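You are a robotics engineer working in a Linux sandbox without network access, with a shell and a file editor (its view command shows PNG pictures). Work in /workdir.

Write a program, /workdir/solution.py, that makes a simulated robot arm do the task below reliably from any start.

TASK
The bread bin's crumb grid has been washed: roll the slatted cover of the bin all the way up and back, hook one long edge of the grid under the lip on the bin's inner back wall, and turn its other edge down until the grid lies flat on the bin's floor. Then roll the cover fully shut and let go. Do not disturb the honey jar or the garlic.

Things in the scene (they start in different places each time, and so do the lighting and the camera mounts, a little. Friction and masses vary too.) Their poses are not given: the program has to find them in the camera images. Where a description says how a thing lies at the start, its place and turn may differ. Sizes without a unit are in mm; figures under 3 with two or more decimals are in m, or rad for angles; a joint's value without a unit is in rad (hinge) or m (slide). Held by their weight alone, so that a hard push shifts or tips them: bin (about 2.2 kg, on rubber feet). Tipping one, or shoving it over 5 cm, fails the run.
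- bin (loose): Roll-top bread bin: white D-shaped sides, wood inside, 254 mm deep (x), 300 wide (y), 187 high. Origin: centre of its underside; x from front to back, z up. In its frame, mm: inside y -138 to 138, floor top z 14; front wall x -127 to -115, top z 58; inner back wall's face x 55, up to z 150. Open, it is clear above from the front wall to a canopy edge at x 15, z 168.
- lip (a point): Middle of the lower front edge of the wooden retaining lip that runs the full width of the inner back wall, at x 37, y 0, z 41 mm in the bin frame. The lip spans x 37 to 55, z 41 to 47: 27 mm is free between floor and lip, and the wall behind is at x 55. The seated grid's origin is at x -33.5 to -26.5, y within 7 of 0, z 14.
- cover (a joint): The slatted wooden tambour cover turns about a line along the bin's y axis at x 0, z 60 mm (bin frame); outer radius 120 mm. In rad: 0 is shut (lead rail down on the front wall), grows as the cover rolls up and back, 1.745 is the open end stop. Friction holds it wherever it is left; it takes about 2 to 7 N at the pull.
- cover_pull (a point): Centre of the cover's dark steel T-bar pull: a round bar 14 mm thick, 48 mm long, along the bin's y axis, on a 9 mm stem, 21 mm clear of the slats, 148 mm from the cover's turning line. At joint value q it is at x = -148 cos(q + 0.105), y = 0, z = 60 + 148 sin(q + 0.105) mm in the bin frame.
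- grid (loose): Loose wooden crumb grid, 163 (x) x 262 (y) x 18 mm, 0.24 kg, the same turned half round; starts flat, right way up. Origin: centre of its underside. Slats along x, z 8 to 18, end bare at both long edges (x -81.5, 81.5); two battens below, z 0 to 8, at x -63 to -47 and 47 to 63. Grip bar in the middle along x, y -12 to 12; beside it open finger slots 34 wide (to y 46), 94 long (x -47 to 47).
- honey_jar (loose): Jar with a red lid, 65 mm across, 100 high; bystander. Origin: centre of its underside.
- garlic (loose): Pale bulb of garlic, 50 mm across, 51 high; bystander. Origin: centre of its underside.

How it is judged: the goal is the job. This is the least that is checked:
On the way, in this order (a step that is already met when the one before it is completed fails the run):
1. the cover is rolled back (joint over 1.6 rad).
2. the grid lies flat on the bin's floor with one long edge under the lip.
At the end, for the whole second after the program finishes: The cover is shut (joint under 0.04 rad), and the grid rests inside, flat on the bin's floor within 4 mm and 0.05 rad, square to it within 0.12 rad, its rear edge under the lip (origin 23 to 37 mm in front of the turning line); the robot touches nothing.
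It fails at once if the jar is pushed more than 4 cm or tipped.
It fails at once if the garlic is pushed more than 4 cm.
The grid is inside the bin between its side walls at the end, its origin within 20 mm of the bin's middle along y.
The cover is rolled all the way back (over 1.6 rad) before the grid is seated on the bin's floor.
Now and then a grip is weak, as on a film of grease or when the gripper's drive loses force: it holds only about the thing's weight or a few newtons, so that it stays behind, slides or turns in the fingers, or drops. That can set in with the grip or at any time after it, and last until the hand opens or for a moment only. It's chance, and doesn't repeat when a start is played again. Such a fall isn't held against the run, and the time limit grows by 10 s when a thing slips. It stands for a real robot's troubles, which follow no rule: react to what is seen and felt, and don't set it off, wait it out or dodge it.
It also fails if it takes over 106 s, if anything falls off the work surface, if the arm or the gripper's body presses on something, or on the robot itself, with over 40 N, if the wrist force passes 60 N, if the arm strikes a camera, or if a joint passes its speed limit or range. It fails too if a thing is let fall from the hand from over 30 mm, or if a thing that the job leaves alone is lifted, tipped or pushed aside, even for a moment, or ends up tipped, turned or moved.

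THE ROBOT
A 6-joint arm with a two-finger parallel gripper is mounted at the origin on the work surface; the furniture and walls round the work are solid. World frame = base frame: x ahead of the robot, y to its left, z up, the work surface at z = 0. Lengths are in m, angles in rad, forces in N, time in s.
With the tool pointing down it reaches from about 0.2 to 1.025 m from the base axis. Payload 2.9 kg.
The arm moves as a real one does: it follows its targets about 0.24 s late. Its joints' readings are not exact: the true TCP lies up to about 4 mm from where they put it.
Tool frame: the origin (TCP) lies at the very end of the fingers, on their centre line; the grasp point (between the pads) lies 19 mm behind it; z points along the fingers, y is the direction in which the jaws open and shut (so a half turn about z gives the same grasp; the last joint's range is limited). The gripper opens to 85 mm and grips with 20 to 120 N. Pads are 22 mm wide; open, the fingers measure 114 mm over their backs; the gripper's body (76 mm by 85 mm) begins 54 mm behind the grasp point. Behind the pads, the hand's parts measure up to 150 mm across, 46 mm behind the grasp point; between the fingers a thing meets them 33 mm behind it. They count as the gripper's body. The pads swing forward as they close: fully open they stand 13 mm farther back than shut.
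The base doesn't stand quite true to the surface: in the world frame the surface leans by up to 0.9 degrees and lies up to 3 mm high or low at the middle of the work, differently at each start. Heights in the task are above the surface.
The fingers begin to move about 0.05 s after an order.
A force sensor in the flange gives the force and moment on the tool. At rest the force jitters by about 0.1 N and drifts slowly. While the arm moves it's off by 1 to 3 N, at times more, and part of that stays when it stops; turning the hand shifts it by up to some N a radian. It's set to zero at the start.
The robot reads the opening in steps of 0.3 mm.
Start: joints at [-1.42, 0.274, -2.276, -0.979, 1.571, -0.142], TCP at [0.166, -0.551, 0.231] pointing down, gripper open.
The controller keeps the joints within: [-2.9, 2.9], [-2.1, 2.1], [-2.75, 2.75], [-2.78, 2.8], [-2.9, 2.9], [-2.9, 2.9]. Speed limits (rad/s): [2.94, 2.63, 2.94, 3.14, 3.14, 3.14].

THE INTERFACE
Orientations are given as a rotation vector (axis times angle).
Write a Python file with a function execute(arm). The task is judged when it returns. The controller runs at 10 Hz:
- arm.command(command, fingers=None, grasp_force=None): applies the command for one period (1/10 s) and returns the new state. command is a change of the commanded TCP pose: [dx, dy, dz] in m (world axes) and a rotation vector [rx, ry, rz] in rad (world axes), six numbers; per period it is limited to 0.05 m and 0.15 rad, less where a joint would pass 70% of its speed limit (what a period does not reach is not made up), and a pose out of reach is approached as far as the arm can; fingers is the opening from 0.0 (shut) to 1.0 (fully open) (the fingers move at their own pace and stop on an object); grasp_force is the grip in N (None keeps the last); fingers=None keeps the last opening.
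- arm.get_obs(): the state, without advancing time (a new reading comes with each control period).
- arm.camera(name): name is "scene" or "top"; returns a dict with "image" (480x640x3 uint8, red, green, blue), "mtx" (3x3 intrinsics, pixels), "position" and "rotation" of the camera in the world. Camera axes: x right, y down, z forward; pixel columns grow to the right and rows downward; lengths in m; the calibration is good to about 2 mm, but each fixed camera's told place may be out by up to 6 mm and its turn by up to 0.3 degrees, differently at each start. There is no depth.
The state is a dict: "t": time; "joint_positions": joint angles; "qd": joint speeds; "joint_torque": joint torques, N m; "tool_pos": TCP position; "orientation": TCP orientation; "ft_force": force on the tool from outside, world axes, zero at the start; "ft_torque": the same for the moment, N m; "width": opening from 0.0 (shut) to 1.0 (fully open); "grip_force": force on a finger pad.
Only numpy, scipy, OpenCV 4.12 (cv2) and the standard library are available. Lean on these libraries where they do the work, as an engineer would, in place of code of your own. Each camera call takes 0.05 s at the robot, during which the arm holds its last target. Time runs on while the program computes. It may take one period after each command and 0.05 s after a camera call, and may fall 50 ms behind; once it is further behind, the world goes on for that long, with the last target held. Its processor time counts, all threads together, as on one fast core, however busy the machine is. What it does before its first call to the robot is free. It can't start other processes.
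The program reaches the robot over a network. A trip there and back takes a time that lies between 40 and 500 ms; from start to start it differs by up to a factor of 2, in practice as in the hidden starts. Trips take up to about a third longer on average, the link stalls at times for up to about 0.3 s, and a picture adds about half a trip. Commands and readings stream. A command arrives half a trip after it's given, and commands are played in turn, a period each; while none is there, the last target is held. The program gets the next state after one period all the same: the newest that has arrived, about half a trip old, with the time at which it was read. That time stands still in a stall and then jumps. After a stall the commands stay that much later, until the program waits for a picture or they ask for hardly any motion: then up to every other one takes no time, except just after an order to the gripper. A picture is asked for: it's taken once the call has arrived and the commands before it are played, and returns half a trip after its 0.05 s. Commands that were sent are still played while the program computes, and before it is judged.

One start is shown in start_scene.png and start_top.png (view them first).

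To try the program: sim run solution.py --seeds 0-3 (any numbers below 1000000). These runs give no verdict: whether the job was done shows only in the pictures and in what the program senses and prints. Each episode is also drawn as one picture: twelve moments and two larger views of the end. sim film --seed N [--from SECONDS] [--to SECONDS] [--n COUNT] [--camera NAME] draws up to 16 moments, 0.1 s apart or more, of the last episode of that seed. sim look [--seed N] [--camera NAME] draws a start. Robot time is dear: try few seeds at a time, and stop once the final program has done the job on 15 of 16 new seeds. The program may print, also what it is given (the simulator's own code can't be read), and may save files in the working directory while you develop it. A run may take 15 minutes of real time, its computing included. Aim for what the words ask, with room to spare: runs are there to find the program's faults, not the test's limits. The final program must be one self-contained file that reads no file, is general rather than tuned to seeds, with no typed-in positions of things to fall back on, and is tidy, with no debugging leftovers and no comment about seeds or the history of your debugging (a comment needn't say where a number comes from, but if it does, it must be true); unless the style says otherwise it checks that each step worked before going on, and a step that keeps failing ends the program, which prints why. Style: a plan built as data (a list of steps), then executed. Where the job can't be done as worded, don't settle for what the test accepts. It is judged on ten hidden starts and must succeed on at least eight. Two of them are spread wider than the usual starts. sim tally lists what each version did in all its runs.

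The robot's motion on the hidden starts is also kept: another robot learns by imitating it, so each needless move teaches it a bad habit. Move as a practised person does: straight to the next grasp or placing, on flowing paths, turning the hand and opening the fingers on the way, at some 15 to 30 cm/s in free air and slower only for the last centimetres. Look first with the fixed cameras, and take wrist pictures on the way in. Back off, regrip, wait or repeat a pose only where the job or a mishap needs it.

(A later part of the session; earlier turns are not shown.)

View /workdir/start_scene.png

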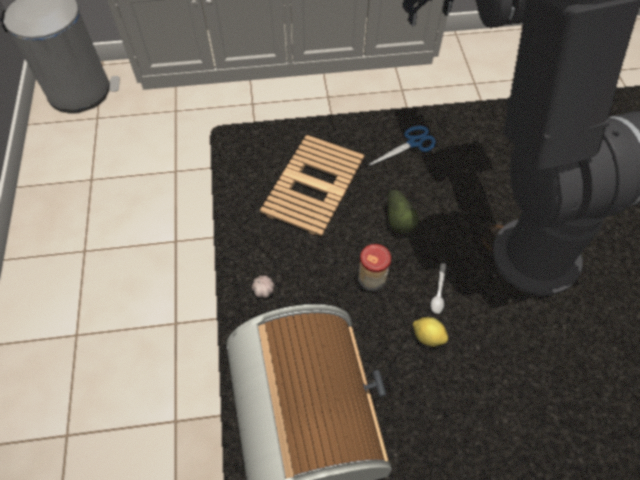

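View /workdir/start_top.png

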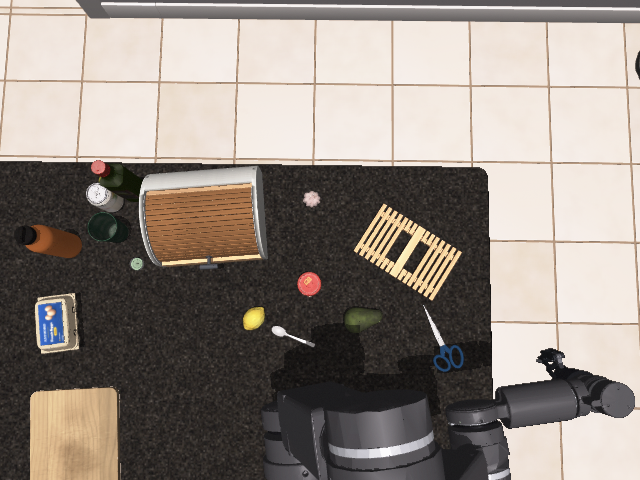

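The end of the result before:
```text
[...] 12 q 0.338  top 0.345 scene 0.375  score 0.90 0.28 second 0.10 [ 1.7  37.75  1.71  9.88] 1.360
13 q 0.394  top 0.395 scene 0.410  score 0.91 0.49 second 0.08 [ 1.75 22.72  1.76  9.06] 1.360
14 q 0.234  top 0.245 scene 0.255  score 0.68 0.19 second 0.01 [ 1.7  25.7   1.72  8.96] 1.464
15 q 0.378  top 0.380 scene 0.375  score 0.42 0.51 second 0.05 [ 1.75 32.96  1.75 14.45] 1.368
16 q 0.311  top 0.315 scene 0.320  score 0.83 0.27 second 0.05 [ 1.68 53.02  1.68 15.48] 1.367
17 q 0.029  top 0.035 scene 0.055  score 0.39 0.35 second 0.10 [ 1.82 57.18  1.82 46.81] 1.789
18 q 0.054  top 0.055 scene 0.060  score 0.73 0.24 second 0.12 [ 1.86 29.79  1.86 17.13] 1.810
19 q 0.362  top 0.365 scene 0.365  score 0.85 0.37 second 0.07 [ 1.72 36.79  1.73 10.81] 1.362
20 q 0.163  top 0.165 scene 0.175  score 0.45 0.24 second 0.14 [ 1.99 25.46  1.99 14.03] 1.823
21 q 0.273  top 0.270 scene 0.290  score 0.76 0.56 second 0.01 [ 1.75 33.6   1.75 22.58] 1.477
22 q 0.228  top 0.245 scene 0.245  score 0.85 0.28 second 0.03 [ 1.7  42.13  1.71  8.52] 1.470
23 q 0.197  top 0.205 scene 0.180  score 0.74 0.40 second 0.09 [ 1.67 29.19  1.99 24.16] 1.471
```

```bash
cd /workdir; cat > core.py <<'E'
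import cv2
import numpy as np
from scipy.optimize import least_squares
from scipy.spatial.transform import Rotation

MM = 1e-3
PERIOD = 0.1
PULL_RADIUS, PULL_PHASE, AXLE_Z = 148 * MM, 0.105, 60 * MM
DOWN = np.diag([1.0, -1.0, -1.0, 1.0])


def frame(xyz=(0, 0, 0), yaw=0.0, pitch=0.0, roll=0.0):
    """4x4 pose from a position and z-y-x Euler angles."""
    pose = np.eye(4)
    pose[:3, :3] = Rotation.from_euler("ZYX", [yaw, pitch, roll]).as_matrix()
    pose[:3, 3] = xyz
    return pose


def shift(xyz, rotvec=(0, 0, 0)):
    """4x4 pose from a position and a rotation vector."""
    pose = np.eye(4)
    pose[:3, :3] = cv2.Rodrigues(np.array(rotvec, float))[0]
    pose[:3, 3] = xyz
    return pose


def apply(pose, points):
    return np.asarray(points) @ pose[:3, :3].T + pose[:3, 3]


inv = np.linalg.inv


def pull_at(q):
    a = np.asarray(q) + PULL_PHASE
    return np.stack([-PULL_RADIUS * np.cos(a), 0 * a, AXLE_Z + PULL_RADIUS * np.sin(a)], -1)


class Picture:
    def __init__(self, shot, correction=np.eye(4)):
        self.rgb = shot["image"].astype(np.float32)
        self.mtx = np.asarray(shot["mtx"])
        self.pose = shift(shot["position"], shot["rotation"]) @ correction
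        self.bright = np.ascontiguousarray(self.rgb[..., 1])
        self.wood = self.rgb[..., 0] - self.rgb[..., 2]

    def project(self, points, pose=np.eye(4)):
        p = apply(inv(self.pose) @ pose, points) @ self.mtx.T
        return p[..., :2] / p[..., 2:]

    def eye(self, pose):
        return apply(inv(pose), self.pose[:3, 3])


def sample(image, pixels):
    return cv2.remap(image, pixels.astype(np.float32), None, cv2.INTER_LINEAR, borderMode=cv2.BORDER_REPLICATE)


def cover_angle(pictures, bin_pose):
    angles = np.arange(-0.1, 1.85, 0.005)
    centre = pull_at(angles)
    along = (-19, -14, -9, 9, 14, 19)
    def rim(half, length):
        return MM * np.array([(s * half, y) for s in (-1, 1) for y in along] + [(x, s * length) for s in (-1, 1) for x in (-3, 0, 3)])
    score = 0
    for pic in pictures:
        across = np.cross(pic.eye(bin_pose) - centre, [0, 1, 0])
        across /= np.linalg.norm(across, axis=1, keepdims=True)
        inner, outer = (sample(pic.rgb, pic.project(centre[:, None] + across[:, None] * r[:, :1] + r[:, 1:] * [0, 1, 0], bin_pose)) for r in (rim(4.5, 21), rim(9.5, 27)))
        blue_in, blue_out = ((c[..., 2] - c[..., 0]) / (c.mean(-1) + 30) for c in (inner, outer))
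        contrast = np.tanh((blue_in - blue_out) / 0.12) * np.tanh(np.linalg.norm(inner - outer, axis=-1) / 40)
        score = score + contrast.mean(1) * np.clip(1 + blue_in.mean(1) / 0.15, 0, 1)
    weight = np.clip(score - 0.7 * score.max(), 0, None) * (abs(angles - angles[score.argmax()]) < 0.1)
    return np.average(angles, weights=weight), score.max()


TURN_ARM = 0.25
ACCEL = 0.6


def to_vector(pose):
    angles = Rotation.from_matrix((pose @ DOWN)[:3, :3]).as_euler("ZYX")
    return np.r_[pose[:3, 3], TURN_ARM * angles]


def to_pose(vector):
    return frame(vector[:3], *(vector[3:] / TURN_ARM)) @ DOWN


def trajectory(start, legs):
    """legs: (pose, speed, blend)"""
    knots = [to_vector(start)] + [to_vector(leg[0]) for leg in legs]
    points, limits = [knots[0]], [0.0]
    for i, (_, speed, blend) in enumerate(legs):
        a, b = knots[i], knots[i + 1]
        c, next_speed = (knots[i + 2], legs[i + 1][1]) if i + 1 < len(legs) else (b, speed)
        before, after = np.linalg.norm(b - a), np.linalg.norm(c - b)
        enter = b + (a - b) * min(blend / max(before, 1e-9), 0.5) * (after > 0)
        leave = b + (c - b) * min(blend / max(after, 1e-9), 0.5)
        n = int(np.linalg.norm(enter - points[-1]) / MM) + 2
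        points += list(np.linspace(points[-1], enter, n + 1)[1:])
        limits += [speed] * n
        n = int((np.linalg.norm(enter - b) + np.linalg.norm(leave - b)) / MM) + 2
        u = np.linspace(0, 1, n + 1)[1:, None]
        points += list((1 - u) ** 2 * enter + 2 * u * (1 - u) * b + u ** 2 * leave)
        limits += list(np.where(u[:, 0] < 0.5, speed, next_speed))
    points, v = np.array(points), np.array(limits)
    keep = np.r_[True, np.linalg.norm(np.diff(points, axis=0), axis=1) > 1e-7]
    points, v = points[keep], v[keep]
    if len(points) < 3:
        return [legs[-1][0]]
    step = np.diff(points, axis=0)
    ds = np.linalg.norm(step, axis=1)
    bend = np.linalg.norm(np.diff(step / ds[:, None], axis=0), axis=1) / np.maximum(ds[1:], 0.5 * MM)
    v[1:-1] = np.minimum(v[1:-1], np.sqrt(1.5 * ACCEL / (bend + 1e-6)))
    v[-1] = 0
    reach = 2 * ACCEL * np.r_[0, np.cumsum(ds)]
    v = np.sqrt(np.minimum(np.minimum.accumulate(v ** 2 - reach) + reach,
                           np.minimum.accumulate((v ** 2 + reach)[::-1])[::-1] - reach).clip(0))
    time = np.r_[0, np.cumsum(2 * ds / (v[1:] + v[:-1]))]
    ticks = np.linspace(0, time[-1], int(np.ceil(time[-1] / PERIOD)) + 1)[1:]
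    return [to_pose(p) for p in np.stack([np.interp(ticks, time, c) for c in points.T], 1)]
E
cat > logw.py <<'E'

import pickle as _pk
class _Log:
    def __init__(s,arm): s.a=arm; s.rows=[]; s.pics=[]; s.n=0; s.notes=[]
    def get_obs(s): return s.a.get_obs()
    def command(s,c,fingers=None,grasp_force=None):
        o=s.a.command(c,fingers,grasp_force); s.rows.append((np.array(c),fingers,o)); return o
    def camera(s,n):
        c=s.a.camera(n); s.pics.append((n,c,s.a.get_obs(),len(s.rows))); return c
_execute=execute
def execute(arm):
    global LOG
    LOG=L=_Log(arm)
    try: _execute(L)
    finally:
        tag='%d'%abs([p for p in L.pics if p[0]=='top'][0][1]['position'][0]*1e7); print('TAG',tag)
        _pk.dump((L.rows,L.pics,L.notes),open('/workdir/data/r_%s.pkl'%tag,'wb'))
E
cat > exp1.py <<'E'

import pickle
def execute(arm):
    ps=pickle.load(open('/workdir/data/ps.pkl','rb'))
    st=arm.get_obs(); shots=[arm.camera('top'),arm.camera('scene')]
    seed={3223771:0,3392015:1,3042865:2,3021266:3}[int(abs(shots[0]['position'][0]*1e7))]; p=ps[seed]
    def P(j):
        x,y,a=p[15+3*j:18+3*j]; return shift([x,y,p[12]+p[13]*(x-.5)+p[14]*y],[p[14],-p[13],0])@frame(yaw=a)
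    B,G=P(0),P(1); q0=[.37,.035,.268,.05][seed]
    S=dict(t=shift(st['tool_pos'],st['orientation']),o=st)
    def send(T,f=None,g=None):
        d=np.r_[T[:3,3]-S['t'][:3,3],Rotation.from_matrix(T[:3,:3]@S['t'][:3,:3].T).as_rotvec()]
        S['o']=arm.command(d,f,g); S['t']=T
    def go(legs,f=None,until=None):
        for T in trajectory(S['t'],legs):
            send(T,f); f=None
            if until and until(S['o']): return True
    def wait(n,f=None,g=None):
        for i in range(n): send(S['t'],f,g); f=g=None
    def note(s): arm.notes.append((len(arm.rows),s)); print(s,round(S['o']['t'],1),np.round(S['o']['ft_force'],1),round(S['o']['width']*85,1))
    def pics(): arm.camera('top'); arm.camera('scene')
    def hand(q,up=0): return B@frame(pull_at(q)+[0,0,up],pitch=-.15)@DOWN@shift([0,0,.013])
    A=hand(q0,.14); mid=A.copy(); mid[:3,3]=[.40,(A[1,3]-.55)/2,.26]
    go(([(mid,.3,.3)] if B[1,3]>0 else [])+[(A,.3,.1),(hand(q0,.02),.2,.01),(hand(q0),.06,0)],.85)
    wait(3); note('at pull'); wait(8,0,20); note('gripped'); 
    go([(hand(q),.12,.02) for q in np.linspace(q0,1.68,16)[1:]]); wait(3); f0=S['o']['ft_force']; note('near stop')
    go([(hand(1.8),.015,0)],until=lambda o:(f0-o['ft_force'])@B[:3,0]>9); wait(5); note('stop')
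    wait(4,.85); note('released'); 
    lean=.49
    if abs(np.arctan2(G[1,0],G[0,0]))>np.pi/2: G=G@frame(yaw=np.pi)
    H=frame([0,0,.0085],pitch=-lean)@DOWN
    up=lambda T,h:shift([0,0,h])@T
    go([(up(S['t'],.06),.25,.05),(up(G@H,.25),.3,.12),(up(G@H,.03),.25,.01),(up(G@H,.006),.06,0)],None) if 0 else None
    go([(up(S['t'],.06),.25,0)]); wait(1,.52)
    go([(up(G@H,.25),.3,.12),(up(G@H,.03),.25,.01),(up(G@H,.006),.06,0)]); wait(4); f0=S['o']['ft_force']; note('above grid'); pics()
    go([(up(G@H,-.015),.008,0)],until=lambda o:o['ft_force'][2]-f0[2]>3); note('touch'); zt=S['o']['tool_pos'][2]; print('touch vs vision',zt-(G@H)[2,3]); wait(4); note('held')
    T=S['t'].copy(); T[2,3]=zt+.004; go([(T,.05,0)]); wait(2); wait(7,0,60); note('grid gripped'); pics()
    H=inv(G)@T
    def g(x,z,th): return B@frame([x*MM,0,z*MM],pitch=th)@frame([-.0815,0,-.018])@H
    go([(up(T,.2),.25,.1),(g(-60,220,.25),.3,.1),(g(-30,150,.35),.2,0)]); wait(4); note('before bin'); pics()
    go([(g(10,100,.4),.1,0)]); wait(4); note('in mouth'); pics()
    big=lambda o:np.linalg.norm(o['ft_force']-f0)>10
    f0=S['o']['ft_force']
    if go([(g(27,45,.4),.08,.01),(g(30,31,.37),.03,.005),(g(45,31,.33),.03,0)],until=big): note('bump'); return
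    wait(3); f0=S['o']['ft_force']; note('hooked')
    go([(g(65,31,.33),.012,0)],until=lambda o:(f0-o['ft_force'])@B[:3,0]>3); note('wall'); wait(5); note('wall held'); pics()
    x=(inv(B)@shift(S['o']['tool_pos'],S['o']['orientation'])@inv(H)@[.0815,0,.018,1])[0]*1000; print('wall at',x); x-=5
    go([(g(x,31,.33),.03,.003),(g(x,36,0),.06,0)],until=big); wait(3); f0=S['o']['ft_force']; note('flat')
    go([(g(x,22,0),.01,0)],until=lambda o:o['ft_force'][2]-f0[2]>4); note('floor'); print((inv(B)@shift(S['o']['tool_pos'],S['o']['orientation'])@inv(H))[:3,3]); wait(4); note('floor held')
    wait(5,.52); T=S['t']; go([(T@shift([0,0,-.1]),.2,.05),(hand(1.745,.07),.25,0)],None); wait(4,.85); pics()
    go([(hand(1.745),.1,0)]); wait(3); pics(); wait(7,0,20); note('gripped')
    go([(hand(q),.12,.02) for q in np.linspace(1.745,.06,18)[1:]]); wait(3); f0=S['o']['ft_force']; note('near shut')
    go([(hand(-.06),.012,0)],until=lambda o:o['ft_force'][2]-f0[2]>9); wait(4); note('shut'); wait(4,.85)
    go([(up(S['t'],.1),.2,0)]); wait(3); pics()
E
cat core.py exp1.py logw.py > run_exp.py; time sim run run_exp.py --seeds 0-1; ls pics
```

```text
seed 0: stopped at 16.61 s: the arm or the gripper's body pressed on something with over 40 N (arm forearm on avocado_c0) (16.61 s)
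  peaks (forces smoothed over 0.04 s; joint_speed as a share of its limit): {'wrist_N': 39.22, 'joint_speed': 0.34}
  printed:
    at pull 5.2 [-9.2 -3.9 -1. ] 72.2
    gripped 6.0 [-15.2   0.2   5.5] 45.2
    near stop 8.2 [-9.7 -3.4 -0.9] 0.0
    stop 10.1 [-9.5 -3.8 -0.8] 0.0
    released 10.5 [-9.7 -3.6 -0.9] 30.6
    above grid 14.9 [-6.9 -2.9 -4.1] 44.2
    TAG 3223771
seed 1: stopped at 15.75 s: the arm or the gripper's body pressed on something with over 40 N (arm forearm on lemon_c0) (15.75 s)
  peaks (forces smoothed over 0.04 s; joint_speed as a share of its limit): {'wrist_N': 35.77, 'joint_speed': 0.29}
  printed:
    at pull 3.6 [ 1.5  8.7 -0.1] 72.2
    gripped 4.4 [-4.5 10.8 11.3] 47.0
    near stop 7.0 [-0.7 15.3 22.6] 47.0
    stop 8.9 [ 2.9 12.9 25.7] 47.0
    released 9.3 [0.7 8.8 1.1] 72.2
    above grid 14.3 [-3.2  9.2  2.5] 44.2
    TAG 3392015
seed 0 drawn, picture: /workdir/pics/film_26_0.png
seed 1 drawn, picture: /workdir/pics/film_26_1.png
2 run
film_26_0.png
film_26_1.png
look_1.png
look_2.png
m_scene0.png
m_scene1.png
m_top0.png
m_top1.png
z.png
z2.png

real	0m19.381s
user	0m0.032s
sys	0m0.009s
```

View /workdir/pics/film_26_0.png

```bash
cd /workdir; cat > show.py <<'E'
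import pickle,sys,numpy as np
from scipy.spatial.transform import Rotation as R
np.set_printoptions(precision=1,suppress=True,linewidth=200,floatmode='fixed')
rows,pics,notes=pickle.load(open(f'data/r_{sys.argv[1]}.pkl','rb'))
a,b=(float(x) for x in sys.argv[2:4]); st=int(sys.argv[4]) if len(sys.argv)>4 else 1
p=pics[0][2]['tool_pos'].copy(); N=dict(notes)
for i,(c,f,o) in enumerate(rows):
    p=p+c[:3]
    if a<=o['t']<=b and (i%st==0 or i+1 in N): print(i,'%.2f'%o['t'],p*1000,o['tool_pos']*1000,'F',o['ft_force'],'M',o['ft_torque']*10,'w%.1f g%.0f'%(o['width']*85,o['grip_force']),'' if f is None else f,N.get(i+1,''))
E
python3 show.py 3392015 0 10; python3 show.py 3223771 4.5 8.5
```

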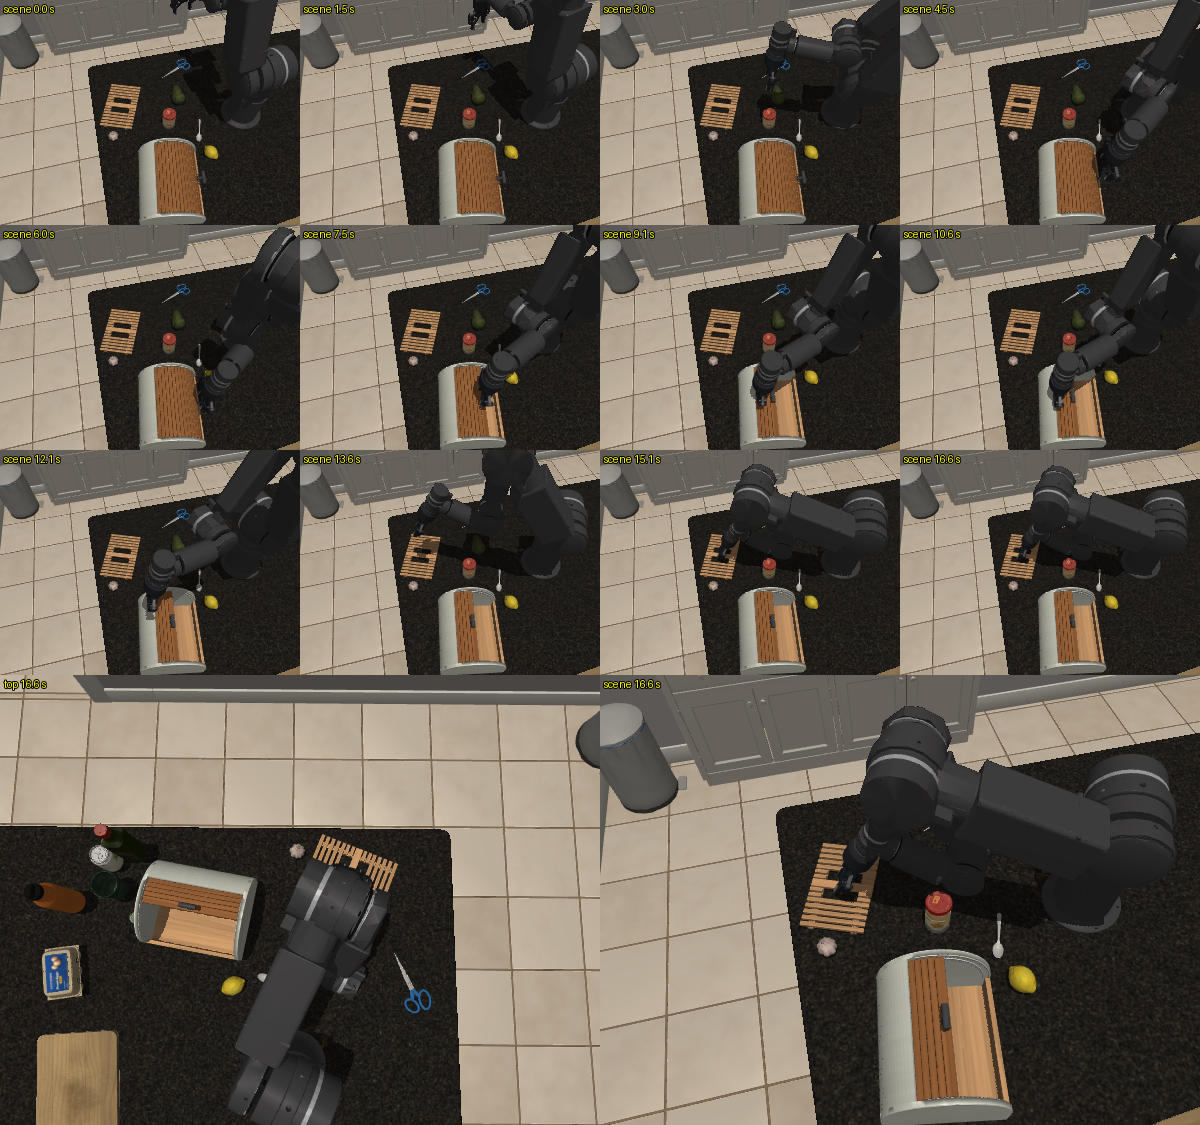

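```text
0 0.54 [ 167.3 -548.8  230.6] [ 165.9 -550.1  230.8] F [ 0.1  0.2 -0.0] M [-0.0 -0.1  0.1] w85.0 g0 0.85 
1 0.64 [ 171.4 -544.9  230.2] [ 165.9 -550.1  230.8] F [-0.0  0.0 -0.1] M [-0.0 -0.0  0.0] w83.7 g0  
2 0.74 [ 178.2 -538.3  229.4] [ 165.9 -550.1  230.8] F [-0.0 -0.1  0.1] M [ 0.1 -0.1 -0.1] w72.7 g0  
3 0.84 [ 187.9 -529.1  228.4] [ 166.1 -550.4  231.2] F [-0.1  0.0  0.2] M [-0.1  0.1 -0.0] w72.2 g0  
4 0.94 [ 200.2 -517.2  227.0] [ 168.7 -549.1  231.1] F [-0.5  0.3  0.2] M [-0.4  0.1 -0.1] w72.2 g0  
5 1.04 [ 214.2 -503.9  225.5] [ 174.1 -542.9  229.3] F [-0.2 -0.4  0.8] M [-0.1  0.1  0.1] w72.2 g0  
6 1.14 [ 228.1 -490.5  224.0] [ 182.0 -534.6  228.3] F [-0.5  0.5 -0.6] M [0.0 0.2 0.1] w72.2 g0  
7 1.24 [ 242.1 -477.2  222.5] [ 192.6 -524.8  227.6] F [ 0.5  0.8 -0.1] M [0.1 0.1 0.2] w72.2 g0  
8 1.34 [ 256.0 -463.8  221.0] [ 205.0 -513.2  226.3] F [1.5 1.1 0.8] M [0.1 0.1 0.2] w72.2 g0  
9 1.44 [ 269.9 -450.5  219.4] [ 218.3 -500.3  224.7] F [ 2.8  2.3 -0.5] M [0.2 0.0 0.2] w72.2 g0  
10 1.54 [ 283.9 -437.1  217.9] [ 232.1 -487.2  223.1] F [1.7 2.5 0.5] M [ 0.2 -0.0  0.4] w72.2 g0  
11 1.64 [ 297.8 -423.7  216.4] [ 245.9 -473.9  221.7] F [ 1.0  4.3 -0.1] M [0.2 0.1 0.4] w72.2 g0  
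12 1.74 [ 311.8 -410.4  214.9] [ 259.8 -460.6  220.1] F [ 1.2  3.6 -0.2] M [0.3 0.1 0.6] w72.2 g0  
13 1.84 [ 325.7 -397.0  213.3] [ 273.8 -447.3  218.7] F [2.2 4.4 1.7] M [0.3 0.4 0.7] w72.2 g0  
14 1.94 [ 339.7 -383.7  211.8] [ 287.7 -434.1  217.8] F [3.5 5.7 0.1] M [0.2 0.3 0.8] w72.2 g0  
15 2.04 [ 353.6 -370.3  210.0] [ 301.7 -420.9  217.3] F [1.6 5.5 0.7] M [0.4 0.3 0.9] w72.2 g0  
16 2.14 [ 367.3 -357.2  205.2] [ 315.8 -407.8  217.3] F [2.0 7.2 0.2] M [0.4 0.5 0.9] w72.2 g0  
17 2.24 [ 378.4 -346.4  196.8] [ 330.0 -394.8  217.6] F [3.3 7.0 0.3] M [0.4 0.5 1.0] w72.2 g0  
18 2.34 [ 386.2 -338.8  185.5] [ 344.1 -381.9  216.8] F [1.8 7.6 1.2] M [0.4 0.6 1.2] w72.2 g0  
19 2.44 [ 391.5 -333.5  169.6] [ 357.9 -369.2  213.8] F [1.2 7.2 1.1] M [0.4 0.5 1.3] w72.2 g0  
20 2.54 [ 393.4 -331.3  150.5] [ 370.1 -357.9  208.0] F [1.4 8.5 1.3] M [0.5 0.4 1.4] w72.2 g0  
21 2.64 [ 393.3 -331.2  130.8] [ 380.1 -348.7  199.0] F [1.9 8.6 1.8] M [0.4 0.5 1.5] w72.2 g0  
22 2.74 [ 393.1 -331.1  111.3] [ 387.5 -342.2  186.5] F [1.0 8.1 2.3] M [0.3 0.5 1.5] w72.2 g0  
23 2.84 [ 392.9 -331.0   96.0] [ 391.9 -338.1  170.1] F [1.6 8.6 1.4] M [0.2 0.5 1.4] w72.2 g0  
24 2.94 [ 392.8 -331.0   86.6] [ 393.8 -336.0  151.2] F [0.5 8.5 1.6] M [0.1 0.7 1.6] w72.2 g0  
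25 3.04 [ 392.7 -330.9   80.6] [ 394.2 -334.9  131.6] F [1.0 8.2 0.5] M [0.2 0.7 1.6] w72.2 g0  
26 3.14 [ 392.6 -330.9   74.7] [ 393.8 -334.0  113.7] F [1.1 8.9 0.7] M [0.1 0.8 1.7] w72.2 g0  
27 3.24 [ 392.6 -330.9   68.8] [ 393.3 -333.2   99.9] F [ 1.1  9.1 -0.2] M [0.0 0.8 1.6] w72.2 g0  
28 3.34 [ 392.5 -330.9   65.9] [ 392.9 -332.6   90.7] F [0.5 8.8 0.4] M [0.1 0.8 1.5] w72.2 g0  
29 3.44 [ 392.5 -330.9   65.9] [ 392.6 -332.0   83.9] F [1.1 8.4 1.8] M [0.1 0.6 1.5] w72.2 g0  
30 3.54 [ 392.5 -330.9   65.9] [ 391.9 -330.7   76.8] F [0.7 8.7 0.1] M [0.1 0.8 1.6] w72.2 g0  
31 3.64 [ 392.5 -330.9   65.9] [ 391.0 -329.3   70.3] F [ 1.5  8.7 -0.1] M [0.2 0.9 1.5] w72.2 g0  at pull
32 3.74 [ 392.5 -330.9   65.9] [ 391.5 -329.8   67.5] F [1.3 8.9 0.5] M [0.1 0.9 1.5] w72.2 g0 0 
33 3.84 [ 392.5 -330.9   65.9] [ 392.3 -330.8   67.2] F [0.9 9.0 0.5] M [-0.2  0.6  1.6] w71.6 g0  
34 3.94 [ 392.5 -330.9   65.9] [ 392.6 -331.2   67.4] F [0.9 9.0 0.7] M [0.0 0.7 1.6] w58.3 g0  
35 4.04 [ 392.5 -330.9   65.9] [ 393.0 -331.6   67.7] F [-3.7 12.3  4.1] M [6.9 8.1 0.6] w47.0 g26  
36 4.14 [ 392.5 -330.9   65.9] [ 392.9 -331.6   67.5] F [-3.8  9.8 14.0] M [ 1.9  5.6 -0.2] w47.0 g27  
37 4.24 [ 392.5 -330.9   65.9] [ 393.0 -331.6   67.5] F [-4.4 10.9 11.4] M [4.0 7.6 0.2] w47.0 g27  
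38 4.34 [ 392.5 -330.9   65.9] [ 393.0 -331.6   67.5] F [-4.5 10.8 11.1] M [4.2 7.5 0.3] w47.0 g27  
39 4.44 [ 392.5 -330.9   65.9] [ 393.0 -331.6   67.5] F [-4.5 10.8 11.3] M [4.1 7.6 0.3] w47.0 g27  gripped
40 4.54 [ 393.1 -330.8   68.7] [ 393.0 -331.6   67.5] F [-4.7 10.9 11.1] M [4.1 7.7 0.2] w47.0 g27  
41 4.64 [ 394.8 -330.5   76.9] [ 393.0 -331.6   67.5] F [-4.6 10.9 11.3] M [4.1 7.5 0.2] w47.0 g27  
42 4.74 [ 397.8 -330.1   88.1] [ 393.0 -331.6   67.5] F [-4.3 10.8 11.2] M [4.1 7.5 0.2] w47.0 g27  
43 4.84 [ 401.7 -329.4   99.0] [ 392.9 -331.5   67.4] F [ 1.1  4.3 14.7] M [-9.1 -3.7 -1.9] w47.0 g27  
44 4.94 [ 406.4 -328.6  109.6] [ 392.7 -330.0   68.8] F [-2.0  2.3 -4.8] M [-19.4   5.8  -4.9] w47.0 g25  
45 5.04 [ 411.9 -327.7  119.8] [ 394.2 -329.1   76.1] F [-5.9  5.3 -5.0] M [-11.2  14.8  -3.8] w47.0 g25  
46 5.14 [ 418.2 -326.6  129.5] [ 397.4 -328.5   86.5] F [-5.7  7.8 -3.6] M [-2.2 17.0  1.3] w47.0 g25  
47 5.24 [ 425.2 -325.4  138.7] [ 401.8 -328.0   97.3] F [-6.8  8.7 -4.2] M [-1.3 17.5  1.0] w47.0 g25  
48 5.34 [ 432.9 -324.1  147.3] [ 407.0 -327.3  107.8] F [-8.3  7.6 -2.4] M [-1.2 19.4  1.4] w47.0 g25  
49 5.44 [ 441.2 -322.6  155.2] [ 412.9 -326.5  117.8] F [-6.9  7.8 -1.8] M [-1.8 18.2  1.6] w47.0 g25  
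50 5.54 [ 450.1 -321.0  162.5] [ 419.6 -325.5  127.4] F [-7.0  7.6 -0.4] M [-2.5 19.2  0.6] w47.0 g25  
51 5.64 [ 459.6 -319.4  169.0] [ 427.0 -324.3  136.5] F [-9.2  7.3  0.7] M [-2.7 22.1  1.0] w47.0 g25  
52 5.74 [ 469.5 -317.6  174.8] [ 435.0 -323.0  145.0] F [-10.0   7.3   2.3] M [-3.2 21.7  1.2] w47.0 g25  
53 5.84 [ 479.9 -315.8  179.7] [ 443.6 -321.7  152.8] F [-11.0   7.5   4.6] M [-1.5 23.6  1.6] w47.0 g25  
54 5.94 [ 490.6 -313.9  183.8] [ 452.6 -320.3  160.0] F [-10.5   8.0   5.9] M [-1.7 21.9  1.5] w47.0 g25  
55 6.04 [ 501.5 -311.9  187.1] [ 462.3 -318.8  166.4] F [-14.0   7.5  11.7] M [-0.5 27.9  1.6] w47.0 g25  
56 6.14 [ 512.7 -309.9  189.4] [ 472.4 -317.3  172.3] F [-14.8   9.5  15.6] M [ 1.4 28.3  1.7] w47.0 g25  
57 6.24 [ 524.1 -307.8  190.9] [ 483.1 -315.7  177.5] F [-21.5  13.8  28.8] M [11.3 37.8  4.6] w47.0 g26  
58 6.34 [ 535.5 -305.8  191.4] [ 494.4 -313.7  181.9] F [-19.0  14.7  30.5] M [13.8 30.7  3.9] w47.0 g25  
59 6.44 [ 546.9 -303.7  191.1] [ 506.0 -311.7  185.8] F [-12.5  13.7  22.9] M [10.1 23.0  2.6] w47.0 g24  
60 6.54 [ 558.2 -301.6  189.8] [ 517.0 -309.5  189.5] F [-0.5  6.0 -7.5] M [-6.5  6.1  0.1] w47.0 g22  
61 6.64 [ 566.4 -300.1  188.4] [ 527.8 -307.5  192.2] F [-2.4  6.5 -3.0] M [-3.1  8.7  1.8] w47.0 g23  
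62 6.74 [ 569.1 -299.6  187.9] [ 540.3 -305.6  193.6] F [-5.6 14.1 14.1] M [12.4 12.1  3.1] w47.0 g24  
63 6.84 [ 569.1 -299.6  187.9] [ 552.5 -303.6  194.0] F [-3.9 17.4 18.9] M [15.7  7.5  2.8] w47.0 g24  
64 6.94 [ 569.1 -299.6  187.9] [ 562.4 -301.8  193.5] F [-1.8 17.1 22.6] M [15.9  3.8  2.7] w47.0 g24  
65 7.04 [ 569.1 -299.6  187.9] [ 568.4 -300.8  192.8] F [-0.7 15.3 22.6] M [13.3  2.1  2.4] w47.0 g24  near stop
66 7.14 [ 569.8 -299.5  187.7] [ 571.1 -300.3  192.4] F [-0.5 13.6 23.3] M [10.4  0.8  2.3] w47.0 g24  
67 7.24 [ 570.9 -299.3  187.4] [ 572.0 -300.1  192.3] F [-0.5 12.9 21.4] M [8.3 0.8 2.1] w47.0 g24  
68 7.34 [ 572.2 -299.1  187.0] [ 572.3 -300.1  192.3] F [-0.8 13.1 21.3] M [8.2 0.8 2.4] w47.0 g24  
69 7.44 [ 573.5 -298.8  186.6] [ 572.9 -300.0  192.2] F [-1.0 13.1 21.9] M [8.6 1.0 2.6] w47.0 g24  
70 7.54 [ 574.9 -298.6  186.2] [ 573.8 -299.8  192.0] F [-0.9 13.7 22.7] M [10.8  0.7  2.7] w47.0 g24  
71 7.64 [ 576.2 -298.3  185.8] [ 575.0 -299.6  191.8] F [-0.3 13.7 22.7] M [11.0  0.2  2.5] w47.0 g25  
72 7.74 [ 577.5 -298.1  185.4] [ 576.3 -299.4  191.6] F [-0.2 13.5 22.0] M [9.5 0.5 2.3] w47.0 g24  
73 7.84 [ 578.8 -297.9  185.0] [ 577.7 -299.2  191.3] F [ 0.4 14.7 25.1] M [11.9 -1.4  2.6] w47.0 g25  
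74 7.94 [ 580.1 -297.6  184.7] [ 579.1 -298.9  191.0] F [ 1.6 13.1 26.8] M [ 9.5 -3.2  2.1] w47.0 g25  
75 8.04 [ 581.5 -297.4  184.3] [ 580.6 -298.7  190.8] F [ 1.1 14.5 23.7] M [13.2 -1.7  2.4] w47.0 g25  
76 8.14 [ 582.8 -297.1  183.9] [ 581.9 -298.4  190.4] F [ 1.7 14.4 26.1] M [11.2 -3.2  2.3] w47.0 g25  
77 8.24 [ 584.1 -296.9  183.5] [ 583.3 -298.2  190.1] F [ 1.8 13.9 26.0] M [ 9.7 -4.3  2.2] w47.0 g25  
78 8.34 [ 585.2 -296.7  183.1] [ 584.7 -297.9  189.8] F [ 2.4 13.4 26.5] M [11.0 -4.5  2.1] w47.0 g25  
79 8.44 [ 585.9 -296.6  182.9] [ 586.1 -297.7  189.4] F [ 1.8 13.5 23.8] M [10.1 -3.8  2.1] w47.0 g25  
80 8.54 [ 585.9 -296.6  182.9] [ 587.4 -297.5  189.1] F [ 2.5 14.1 26.2] M [10.0 -5.6  2.2] w47.0 g25  
81 8.64 [ 585.9 -296.6  182.9] [ 588.6 -297.3  188.7] F [ 2.6 13.8 26.1] M [10.8 -5.7  2.0] w47.0 g25  
82 8.74 [ 585.9 -296.6  182.9] [ 589.5 -297.1  188.5] F [ 3.1 12.8 25.1] M [ 7.9 -6.1  1.9] w47.0 g25  
83 8.84 [ 585.9 -296.6  182.9] [ 589.9 -297.0  188.3] F [ 2.8 13.2 24.8] M [ 9.6 -5.6  2.0] w47.0 g25  
84 8.94 [ 585.9 -296.6  182.9] [ 590.1 -297.0  188.3] F [ 2.9 12.9 25.7] M [ 9.3 -6.4  2.0] w47.0 g25  stop
85 9.04 [ 585.9 -296.6  182.9] [ 590.1 -297.0  188.3] F [ 2.9 13.0 25.2] M [ 9.2 -6.2  2.0] w47.0 g25 0.85 
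86 9.14 [ 585.9 -296.6  182.9] [ 590.1 -296.9  188.2] F [ 5.5 10.0  8.6] M [ 2.4 -7.7  1.2] w47.5 g9  
87 9.24 [ 585.9 -296.6  182.9] [ 588.7 -297.0  186.2] F [0.8 9.1 0.9] M [0.1 0.8 1.6] w61.1 g0  
88 9.34 [ 585.9 -296.6  182.9] [ 588.4 -296.9  185.3] F [0.7 8.8 1.1] M [0.1 0.8 1.5] w72.2 g0  released
89 9.44 [ 585.9 -296.6  185.4] [ 588.0 -297.1  185.0] F [0.8 8.8 1.1] M [0.0 0.7 1.5] w72.2 g0  
90 9.54 [ 585.9 -296.6  192.7] [ 587.9 -297.1  184.8] F [1.1 8.9 1.0] M [0.1 0.8 1.5] w72.2 g0  
91 9.64 [ 585.9 -296.6  205.0] [ 587.6 -297.0  184.5] F [1.1 8.6 1.2] M [0.1 0.6 1.4] w72.2 g0  
92 9.74 [ 585.9 -296.6  220.9] [ 586.6 -296.4  182.9] F [1.4 8.6 1.9] M [-0.1  0.5  1.5] w72.2 g0  
93 9.84 [ 585.9 -296.6  233.2] [ 584.6 -295.0  182.8] F [1.1 8.3 0.3] M [-0.1  0.7  1.4] w72.2 g0  
94 9.94 [ 585.9 -296.6  240.5] [ 582.8 -293.7  190.9] F [ 0.8  8.6 -0.5] M [-0.0  0.8  1.6] w72.2 g0  
40 4.53 [333.1 314.5 141.6] [347.0 309.3 220.6] F [-9.1 -2.6 -1.0] M [-1.0  4.1  0.4] w72.2 g0  
41 4.62 [333.1 314.5 135.6] [345.9 310.6 202.0] F [-9.8 -3.8 -1.3] M [-1.1  4.3  0.6] w72.2 g0  
42 4.72 [333.1 314.6 129.6] [344.8 310.8 182.3] F [-9.4 -3.5 -1.5] M [-1.2  4.3  0.5] w72.2 g0  
43 4.82 [333.1 314.7 123.6] [344.2 310.8 169.7] F [-9.4 -3.7 -1.8] M [-1.2  4.1  0.5] w72.2 g0  
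44 4.92 [333.0 314.7 120.7] [344.2 311.0 160.8] F [-9.2 -3.4 -1.1] M [-1.2  4.1  0.6] w72.2 g0  
45 5.03 [333.0 314.7 120.7] [344.6 311.4 154.1] F [-9.5 -3.6 -1.2] M [-1.2  4.3  0.5] w72.2 g0  
46 5.12 [333.0 314.7 120.7] [344.6 311.5 148.9] F [-10.1  -3.5  -1.2] M [-1.1  4.2  0.6] w72.2 g0  
47 5.22 [333.0 314.7 120.7] [344.5 311.0 143.2] F [-9.2 -3.9 -1.0] M [-1.1  4.1  0.4] w72.2 g0  at pull
48 5.33 [333.0 314.7 120.7] [344.3 310.6 139.6] F [-9.4 -3.4 -1.8] M [-1.2  4.2  0.5] w72.2 g0 0 
49 5.42 [333.0 314.7 120.7] [344.3 310.4 138.2] F [-9.5 -3.5 -1.3] M [-1.1  4.0  0.6] w69.8 g0  
50 5.52 [333.0 314.7 120.7] [344.4 310.3 137.8] F [-9.6 -3.7 -0.9] M [-1.1  4.0  0.6] w57.0 g0  
51 5.62 [333.0 314.7 120.7] [344.6 310.4 137.8] F [-14.4  -1.5   5.6] M [ 2.3 12.6  1.7] w45.2 g20  
52 5.72 [333.0 314.7 120.7] [344.5 310.4 137.6] F [-15.2   0.1   5.2] M [ 6.4 13.9  2.1] w45.2 g19  
53 5.82 [333.0 314.7 120.7] [344.5 310.4 137.5] F [-15.1   0.3   5.5] M [ 7.0 14.1  2.0] w45.2 g19  
54 5.92 [333.0 314.7 120.7] [344.5 310.4 137.5] F [-15.2   0.3   5.5] M [ 6.9 14.0  2.0] w45.2 g19  
55 6.03 [333.0 314.7 120.7] [344.5 310.4 137.5] F [-15.2   0.2   5.5] M [ 6.8 14.0  2.1] w45.2 g19  gripped
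56 6.12 [334.4 314.4 123.1] [344.5 310.4 137.5] F [-15.3   0.2   5.4] M [ 6.9 14.0  2.0] w45.2 g19  
57 6.22 [338.5 313.5 130.1] [344.5 310.4 137.5] F [-15.4   0.2   5.3] M [ 6.9 14.1  2.1] w45.2 g19  
58 6.33 [344.7 312.2 139.6] [344.5 310.4 137.5] F [-15.3   0.0   5.5] M [ 6.9 14.0  2.0] w45.2 g19  
59 6.42 [351.7 310.7 148.6] [343.6 309.8 136.6] F [-8.2  8.2  2.0] M [22.7  0.2  3.5] w45.2 g20  
60 6.52 [359.3 309.1 157.0] [342.4 307.8 137.0] F [-7.5  1.7 -8.0] M [12.1 -0.7  3.3] w44.7 g21  
61 6.62 [367.5 307.4 164.7] [346.8 306.6 144.4] F [-13.8  -0.2  -3.9] M [ 7.7 11.1  3.0] w44.7 g21  
62 6.72 [376.3 305.5 171.8] [353.3 305.6 153.4] F [-18.5  -4.0   0.3] M [ 0.2 21.5  2.6] w44.7 g22  
63 6.82 [385.6 303.6 178.2] [360.0 304.3 161.5] F [-22.9  -4.2   4.0] M [-0.1 28.7  2.4] w44.7 g23  
64 6.92 [395.4 301.6 183.8] [367.9 302.8 169.7] F [-29.0  -4.0  11.6] M [-0.5 37.9  2.2] w44.7 g23  
65 7.02 [405.6 299.5 188.7] [376.3 301.3 177.2] F [-32.4  -7.4  17.6] M [-6.9 44.7  1.6] w44.7 g24  
66 7.12 [416.1 297.4 192.7] [385.5 299.5 184.1] F [-27.9  -7.9  15.6] M [-10.9  36.6  -1.8] w44.7 g24  
67 7.22 [426.9 295.2 195.9] [396.4 297.4 191.0] F [-30.8  -8.7  24.6] M [-12.2  41.7  -2.1] w44.7 g24  
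68 7.33 [437.9 292.9 198.2] [406.8 295.5 196.6] F [-30.5 -11.6  29.5] M [-18.3  41.1  -2.6] w44.7 g25  
69 7.42 [449.0 290.7 199.6] [416.7 293.7 201.1] F [-29.5 -12.6  31.8] M [-20.4  37.1  -2.7] w44.7 g25  
70 7.53 [460.2 288.5 200.2] [428.8 291.4 205.5] F [-25.2 -12.5  32.4] M [-21.1  30.5  -2.7] w44.7 g25  
71 7.62 [471.5 286.2 199.8] [439.2 289.4 208.4] F [-21.4 -12.4  28.2] M [-20.2  23.4  -2.4] w44.7 g24  
72 7.72 [482.6 284.0 198.6] [450.0 287.1 211.4] F [-13.9  -7.9   3.1] M [-11.1  12.5  -1.1] w44.7 g20  
73 7.83 [490.5 282.4 197.2] [461.1 284.7 213.9] F [-12.1  -5.8 -10.7] M [-5.9 10.2 -0.6] w42.9 g22  
74 7.92 [493.2 281.9 196.8] [472.3 282.6 214.7] F [-14.9 -22.9  16.4] M [-38.3  12.7  -6.3] w39.0 g20  
75 8.03 [493.2 281.9 196.8] [486.3 281.3 215.5] F [-9.4 -3.2 -1.5] M [-0.9  4.1  0.5] w22.3 g0  
76 8.12 [493.2 281.9 196.8] [495.4 279.4 213.9] F [-9.6 -3.3 -0.9] M [-1.1  3.8  0.5] w6.4 g0  
77 8.22 [493.2 281.9 196.8] [500.2 278.1 212.6] F [-9.7 -3.4 -0.9] M [-1.1  4.0  0.5] w0.0 g0  near stop
78 8.32 [493.9 281.8 196.6] [502.6 277.3 212.1] F [-9.7 -4.1 -0.8] M [-1.1  4.1  0.4] w0.0 g0  
79 8.42 [495.0 281.6 196.2] [503.4 277.1 212.4] F [-9.9 -3.5 -0.9] M [-1.1  4.2  0.4] w0.0 g0
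```

```bash
cd /workdir; cat > kin.py <<'E'
import pickle,numpy as np,glob
from scipy.spatial.transform import Rotation as R
from scipy.optimize import least_squares
np.set_printoptions(precision=4,suppress=True,linewidth=200)
O=[r[2] for f in glob.glob('data/r_*.pkl') for r in pickle.load(open(f,'rb'))[0]]
Q=np.array([o['joint_positions'] for o in O]);P=np.array([o['tool_pos'] for o in O]);RR=R.from_rotvec([o['orientation'] for o in O])
print(Q.min(0),Q.max(0))
# orientation structure
import itertools
for a5,a6,s5,s6 in itertools.product('xyz','xyz',(1,-1),(1,-1)):
    M=R.from_euler('z',Q[:,0])*R.from_euler('y',Q[:,1]-Q[:,2]+Q[:,3])*R.from_euler(a5,s5*Q[:,4])*R.from_euler(a6,s6*Q[:,5])
    E=M.inv()*RR; e=(E*E[0].inv()).magnitude().max()
    if e<.05: print(a5,s5,a6,s6,e,E[0].as_matrix().round(2))
for a5,a6,s5,s6 in itertools.product('xyz','xyz',(1,-1),(1,-1)):
    M=R.from_euler('z',Q[:,0])*R.from_euler('y',Q[:,1]-Q[:,2]+Q[:,3])*R.from_euler(a5,s5*Q[:,4])*R.from_euler(a6,s6*Q[:,5])
A=R.from_euler('z',-Q[:,0]); p=A.apply(P); z=A.apply(RR.apply([0,0,1]))
a2=Q[:,1];a3=a2-Q[:,2];a4=a3+Q[:,3]
def d(a): return np.stack([np.sin(a),0*a,np.cos(a)],1)
o=np.ones((len(Q),1))
cols=[o*[1,0,0],o*[0,1,0],o*[0,0,1],d(a2),d(a3),d(a4),z,d(a2+np.pi/2),d(a3+np.pi/2),d(a4+np.pi/2)]
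for n in (7,10):
  M=np.stack([c.ravel() for c in cols[:n]],1); x=np.linalg.lstsq(M,p.ravel())[0]; print(x,abs(M@x-p.ravel()).max())
r=pickle.load(open('data/r_3223771.pkl','rb'))[0]
for c,f,o in r[::4]: print('%.1f'%o['t'],o['joint_positions'].round(2),o['qd'].round(1),o['tool_pos'].round(3))
E
python3 kin.py; sim film --seed 0 --from 3 --to 16.5 --n 12 --camera top
```

```text
[-1.4203 -0.2334 -2.7483 -2.4069  1.4885 -1.0925] [ 0.5974  1.2624 -2.1255 -0.9785  1.7512  0.7893]
z 1 y -1 1.2971092472944172e-15 [[ 0. -1.  0.]
 [ 0. -0. -1.]
 [ 1.  0.  0.]]
[-0.      0.0815  0.3215  0.458   0.3667  0.2407  0.2269] 6.661338147750939e-16
[ 0.      0.0815  0.3215  0.458   0.3667  0.2407  0.2269 -0.     -0.     -0.    ] 6.661338147750939e-16
0.5 [-1.42  0.27 -2.28 -0.98  1.57 -0.14] [ 0. -0.  0. -0.  0.  0.] [ 0.166 -0.55   0.231]
0.9 [-1.41  0.27 -2.29 -0.99  1.57 -0.15] [ 0.1 -0.1 -0.2 -0.1 -0.  -0.1] [ 0.169 -0.544  0.231]
1.3 [-1.33  0.18 -2.42 -1.05  1.57 -0.22] [ 0.3 -0.3 -0.4 -0.2  0.  -0.2] [ 0.204 -0.481  0.236]
1.7 [-1.18  0.07 -2.58 -1.12  1.59 -0.3 ] [ 0.4 -0.3 -0.3 -0.1  0.  -0.1] [ 0.253 -0.39   0.242]
2.1 [-0.99 -0.03 -2.69 -1.16  1.6  -0.33] [ 0.5 -0.2 -0.2 -0.1  0.  -0. ] [ 0.301 -0.298  0.248]
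2.5 [-0.76 -0.12 -2.75 -1.16  1.61 -0.31] [ 0.7 -0.3 -0.   0.2 -0.   0.2] [ 0.344 -0.202  0.257]
2.9 [-0.47 -0.21 -2.75 -1.09  1.61 -0.17] [ 0.8 -0.1 -0.   0.1 -0.   0.5] [ 0.379 -0.092  0.272]
3.3 [-0.16 -0.23 -2.75 -1.08  1.58  0.05] [ 0.8 -0.  -0.  -0.  -0.1  0.7] [0.387 0.023 0.278]
3.7 [ 0.17 -0.21 -2.73 -1.08  1.54  0.36] [ 0.8  0.2  0.2 -0.  -0.1  0.8] [0.367 0.14  0.276]
4.1 [ 0.47 -0.08 -2.65 -1.12  1.51  0.65] [ 0.6  0.5  0.2 -0.3 -0.1  0.6] [0.351 0.253 0.272]
4.5 [ 0.59  0.21 -2.66 -1.41  1.49  0.77] [ 0.1  0.9 -0.2 -1.  -0.   0.1] [0.347 0.309 0.221]
4.9 [ 0.6   0.48 -2.7  -1.72  1.49  0.78] [ 0.   0.4 -0.  -0.5  0.   0. ] [0.344 0.311 0.161]
5.3 [ 0.6   0.59 -2.71 -1.83  1.49  0.79] [-0.   0.1 -0.  -0.1 -0.   0. ] [0.344 0.311 0.14 ]
5.7 [ 0.6   0.6  -2.71 -1.84  1.49  0.79] [-0.  0. -0. -0. -0.  0.] [0.344 0.31  0.138]
6.1 [ 0.6   0.6  -2.71 -1.84  1.49  0.79] [-0.  0.  0. -0. -0.  0.] [0.344 0.31  0.138]
6.5 [ 0.6   0.58 -2.71 -1.8   1.49  0.79] [-0.  -0.3  0.1  0.4  0.  -0. ] [0.342 0.308 0.137]
6.9 [ 0.56  0.42 -2.65 -1.6   1.49  0.75] [-0.1 -0.3  0.2  0.5  0.  -0.1] [0.368 0.303 0.17 ]
7.3 [ 0.5   0.33 -2.57 -1.43  1.49  0.7 ] [-0.1 -0.1  0.2  0.3  0.  -0.1] [0.407 0.296 0.197]
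7.7 [ 0.45  0.32 -2.48 -1.34  1.5   0.64] [-0.1  0.   0.2  0.2  0.  -0.1] [0.45  0.287 0.211]
8.1 [ 0.4   0.36 -2.39 -1.3   1.51  0.59] [-0.1  0.1  0.1  0.   0.  -0.1] [0.495 0.279 0.214]
8.5 [ 0.38  0.37 -2.38 -1.29  1.51  0.58] [-0.  0.  0.  0.  0. -0.] [0.504 0.277 0.213]
8.9 [ 0.38  0.38 -2.37 -1.29  1.51  0.57] [-0.  0.  0. -0.  0. -0.] [0.508 0.276 0.211]
9.3 [ 0.37  0.39 -2.36 -1.29  1.51  0.57] [-0.  0.  0.  0.  0. -0.] [0.514 0.275 0.21 ]
9.7 [ 0.37  0.4  -2.35 -1.29  1.51  0.56] [-0.  0.  0.  0.  0. -0.] [0.519 0.274 0.208]
10.1 [ 0.37  0.4  -2.35 -1.29  1.51  0.56] [-0.  0.  0. -0. -0.  0.] [0.521 0.274 0.208]
10.5 [ 0.37  0.4  -2.35 -1.29  1.51  0.56] [ 0.  0. -0. -0. -0.  0.] [0.521 0.274 0.208]
10.9 [ 0.37  0.4  -2.34 -1.28  1.51  0.56] [ 0.  -0.   0.   0.1 -0.  -0. ] [0.521 0.273 0.206]
11.3 [ 0.37  0.29 -2.31 -1.14  1.51  0.56] [ 0.  -0.3  0.1  0.4  0.  -0. ] [0.522 0.274 0.248]
11.7 [ 0.36  0.25 -2.29 -1.09  1.51  0.56] [-0.1 -0.   0.   0.   0.  -0. ] [0.523 0.272 0.267]
12.1 [ 0.27  0.23 -2.36 -1.18  1.51  0.48] [-0.4 -0.  -0.3 -0.4 -0.  -0.3] [0.532 0.215 0.268]
12.5 [ 0.08  0.24 -2.45 -1.38  1.5   0.33] [-0.5  0.1 -0.2 -0.5 -0.  -0.4] [0.551 0.109 0.276]
12.9 [-0.14  0.32 -2.49 -1.58  1.52  0.17] [-0.5  0.2 -0.  -0.5  0.1 -0.4] [ 0.571 -0.008  0.278]
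13.3 [-0.34  0.45 -2.47 -1.78  1.57  0.02] [-0.4  0.5  0.1 -0.6  0.1 -0.3] [ 0.586 -0.118  0.268]
13.7 [-0.43  0.74 -2.43 -2.06  1.6  -0.04] [-0.1  0.8  0.1 -0.7  0.  -0.1] [ 0.597 -0.18   0.2  ]
14.1 [-0.44  1.04 -2.36 -2.29  1.6  -0.05] [-0.   0.6  0.2 -0.4  0.  -0. ] [ 0.598 -0.186  0.104]
14.5 [-0.44  1.19 -2.29 -2.38  1.61 -0.05] [ 0.   0.2  0.1 -0.1  0.  -0. ] [ 0.599 -0.186  0.052]
14.9 [-0.44  1.24 -2.26 -2.4   1.61 -0.05] [-0.  0.  0. -0. -0.  0.] [ 0.598 -0.185  0.031]
15.8 [-0.44  1.25 -2.26 -2.4   1.61 -0.05] [-0.  0.  0. -0.  0. -0.] [ 0.599 -0.184  0.03 ]
16.2 [-0.44  1.25 -2.25 -2.4   1.61 -0.05] [ 0.  0.  0. -0.  0.  0.] [ 0.599 -0.184  0.027]
picture: /workdir/pics/part_0_0.png
```

View /workdir/pics/part_0_0.png

View /workdir/pics/film_26_1.png

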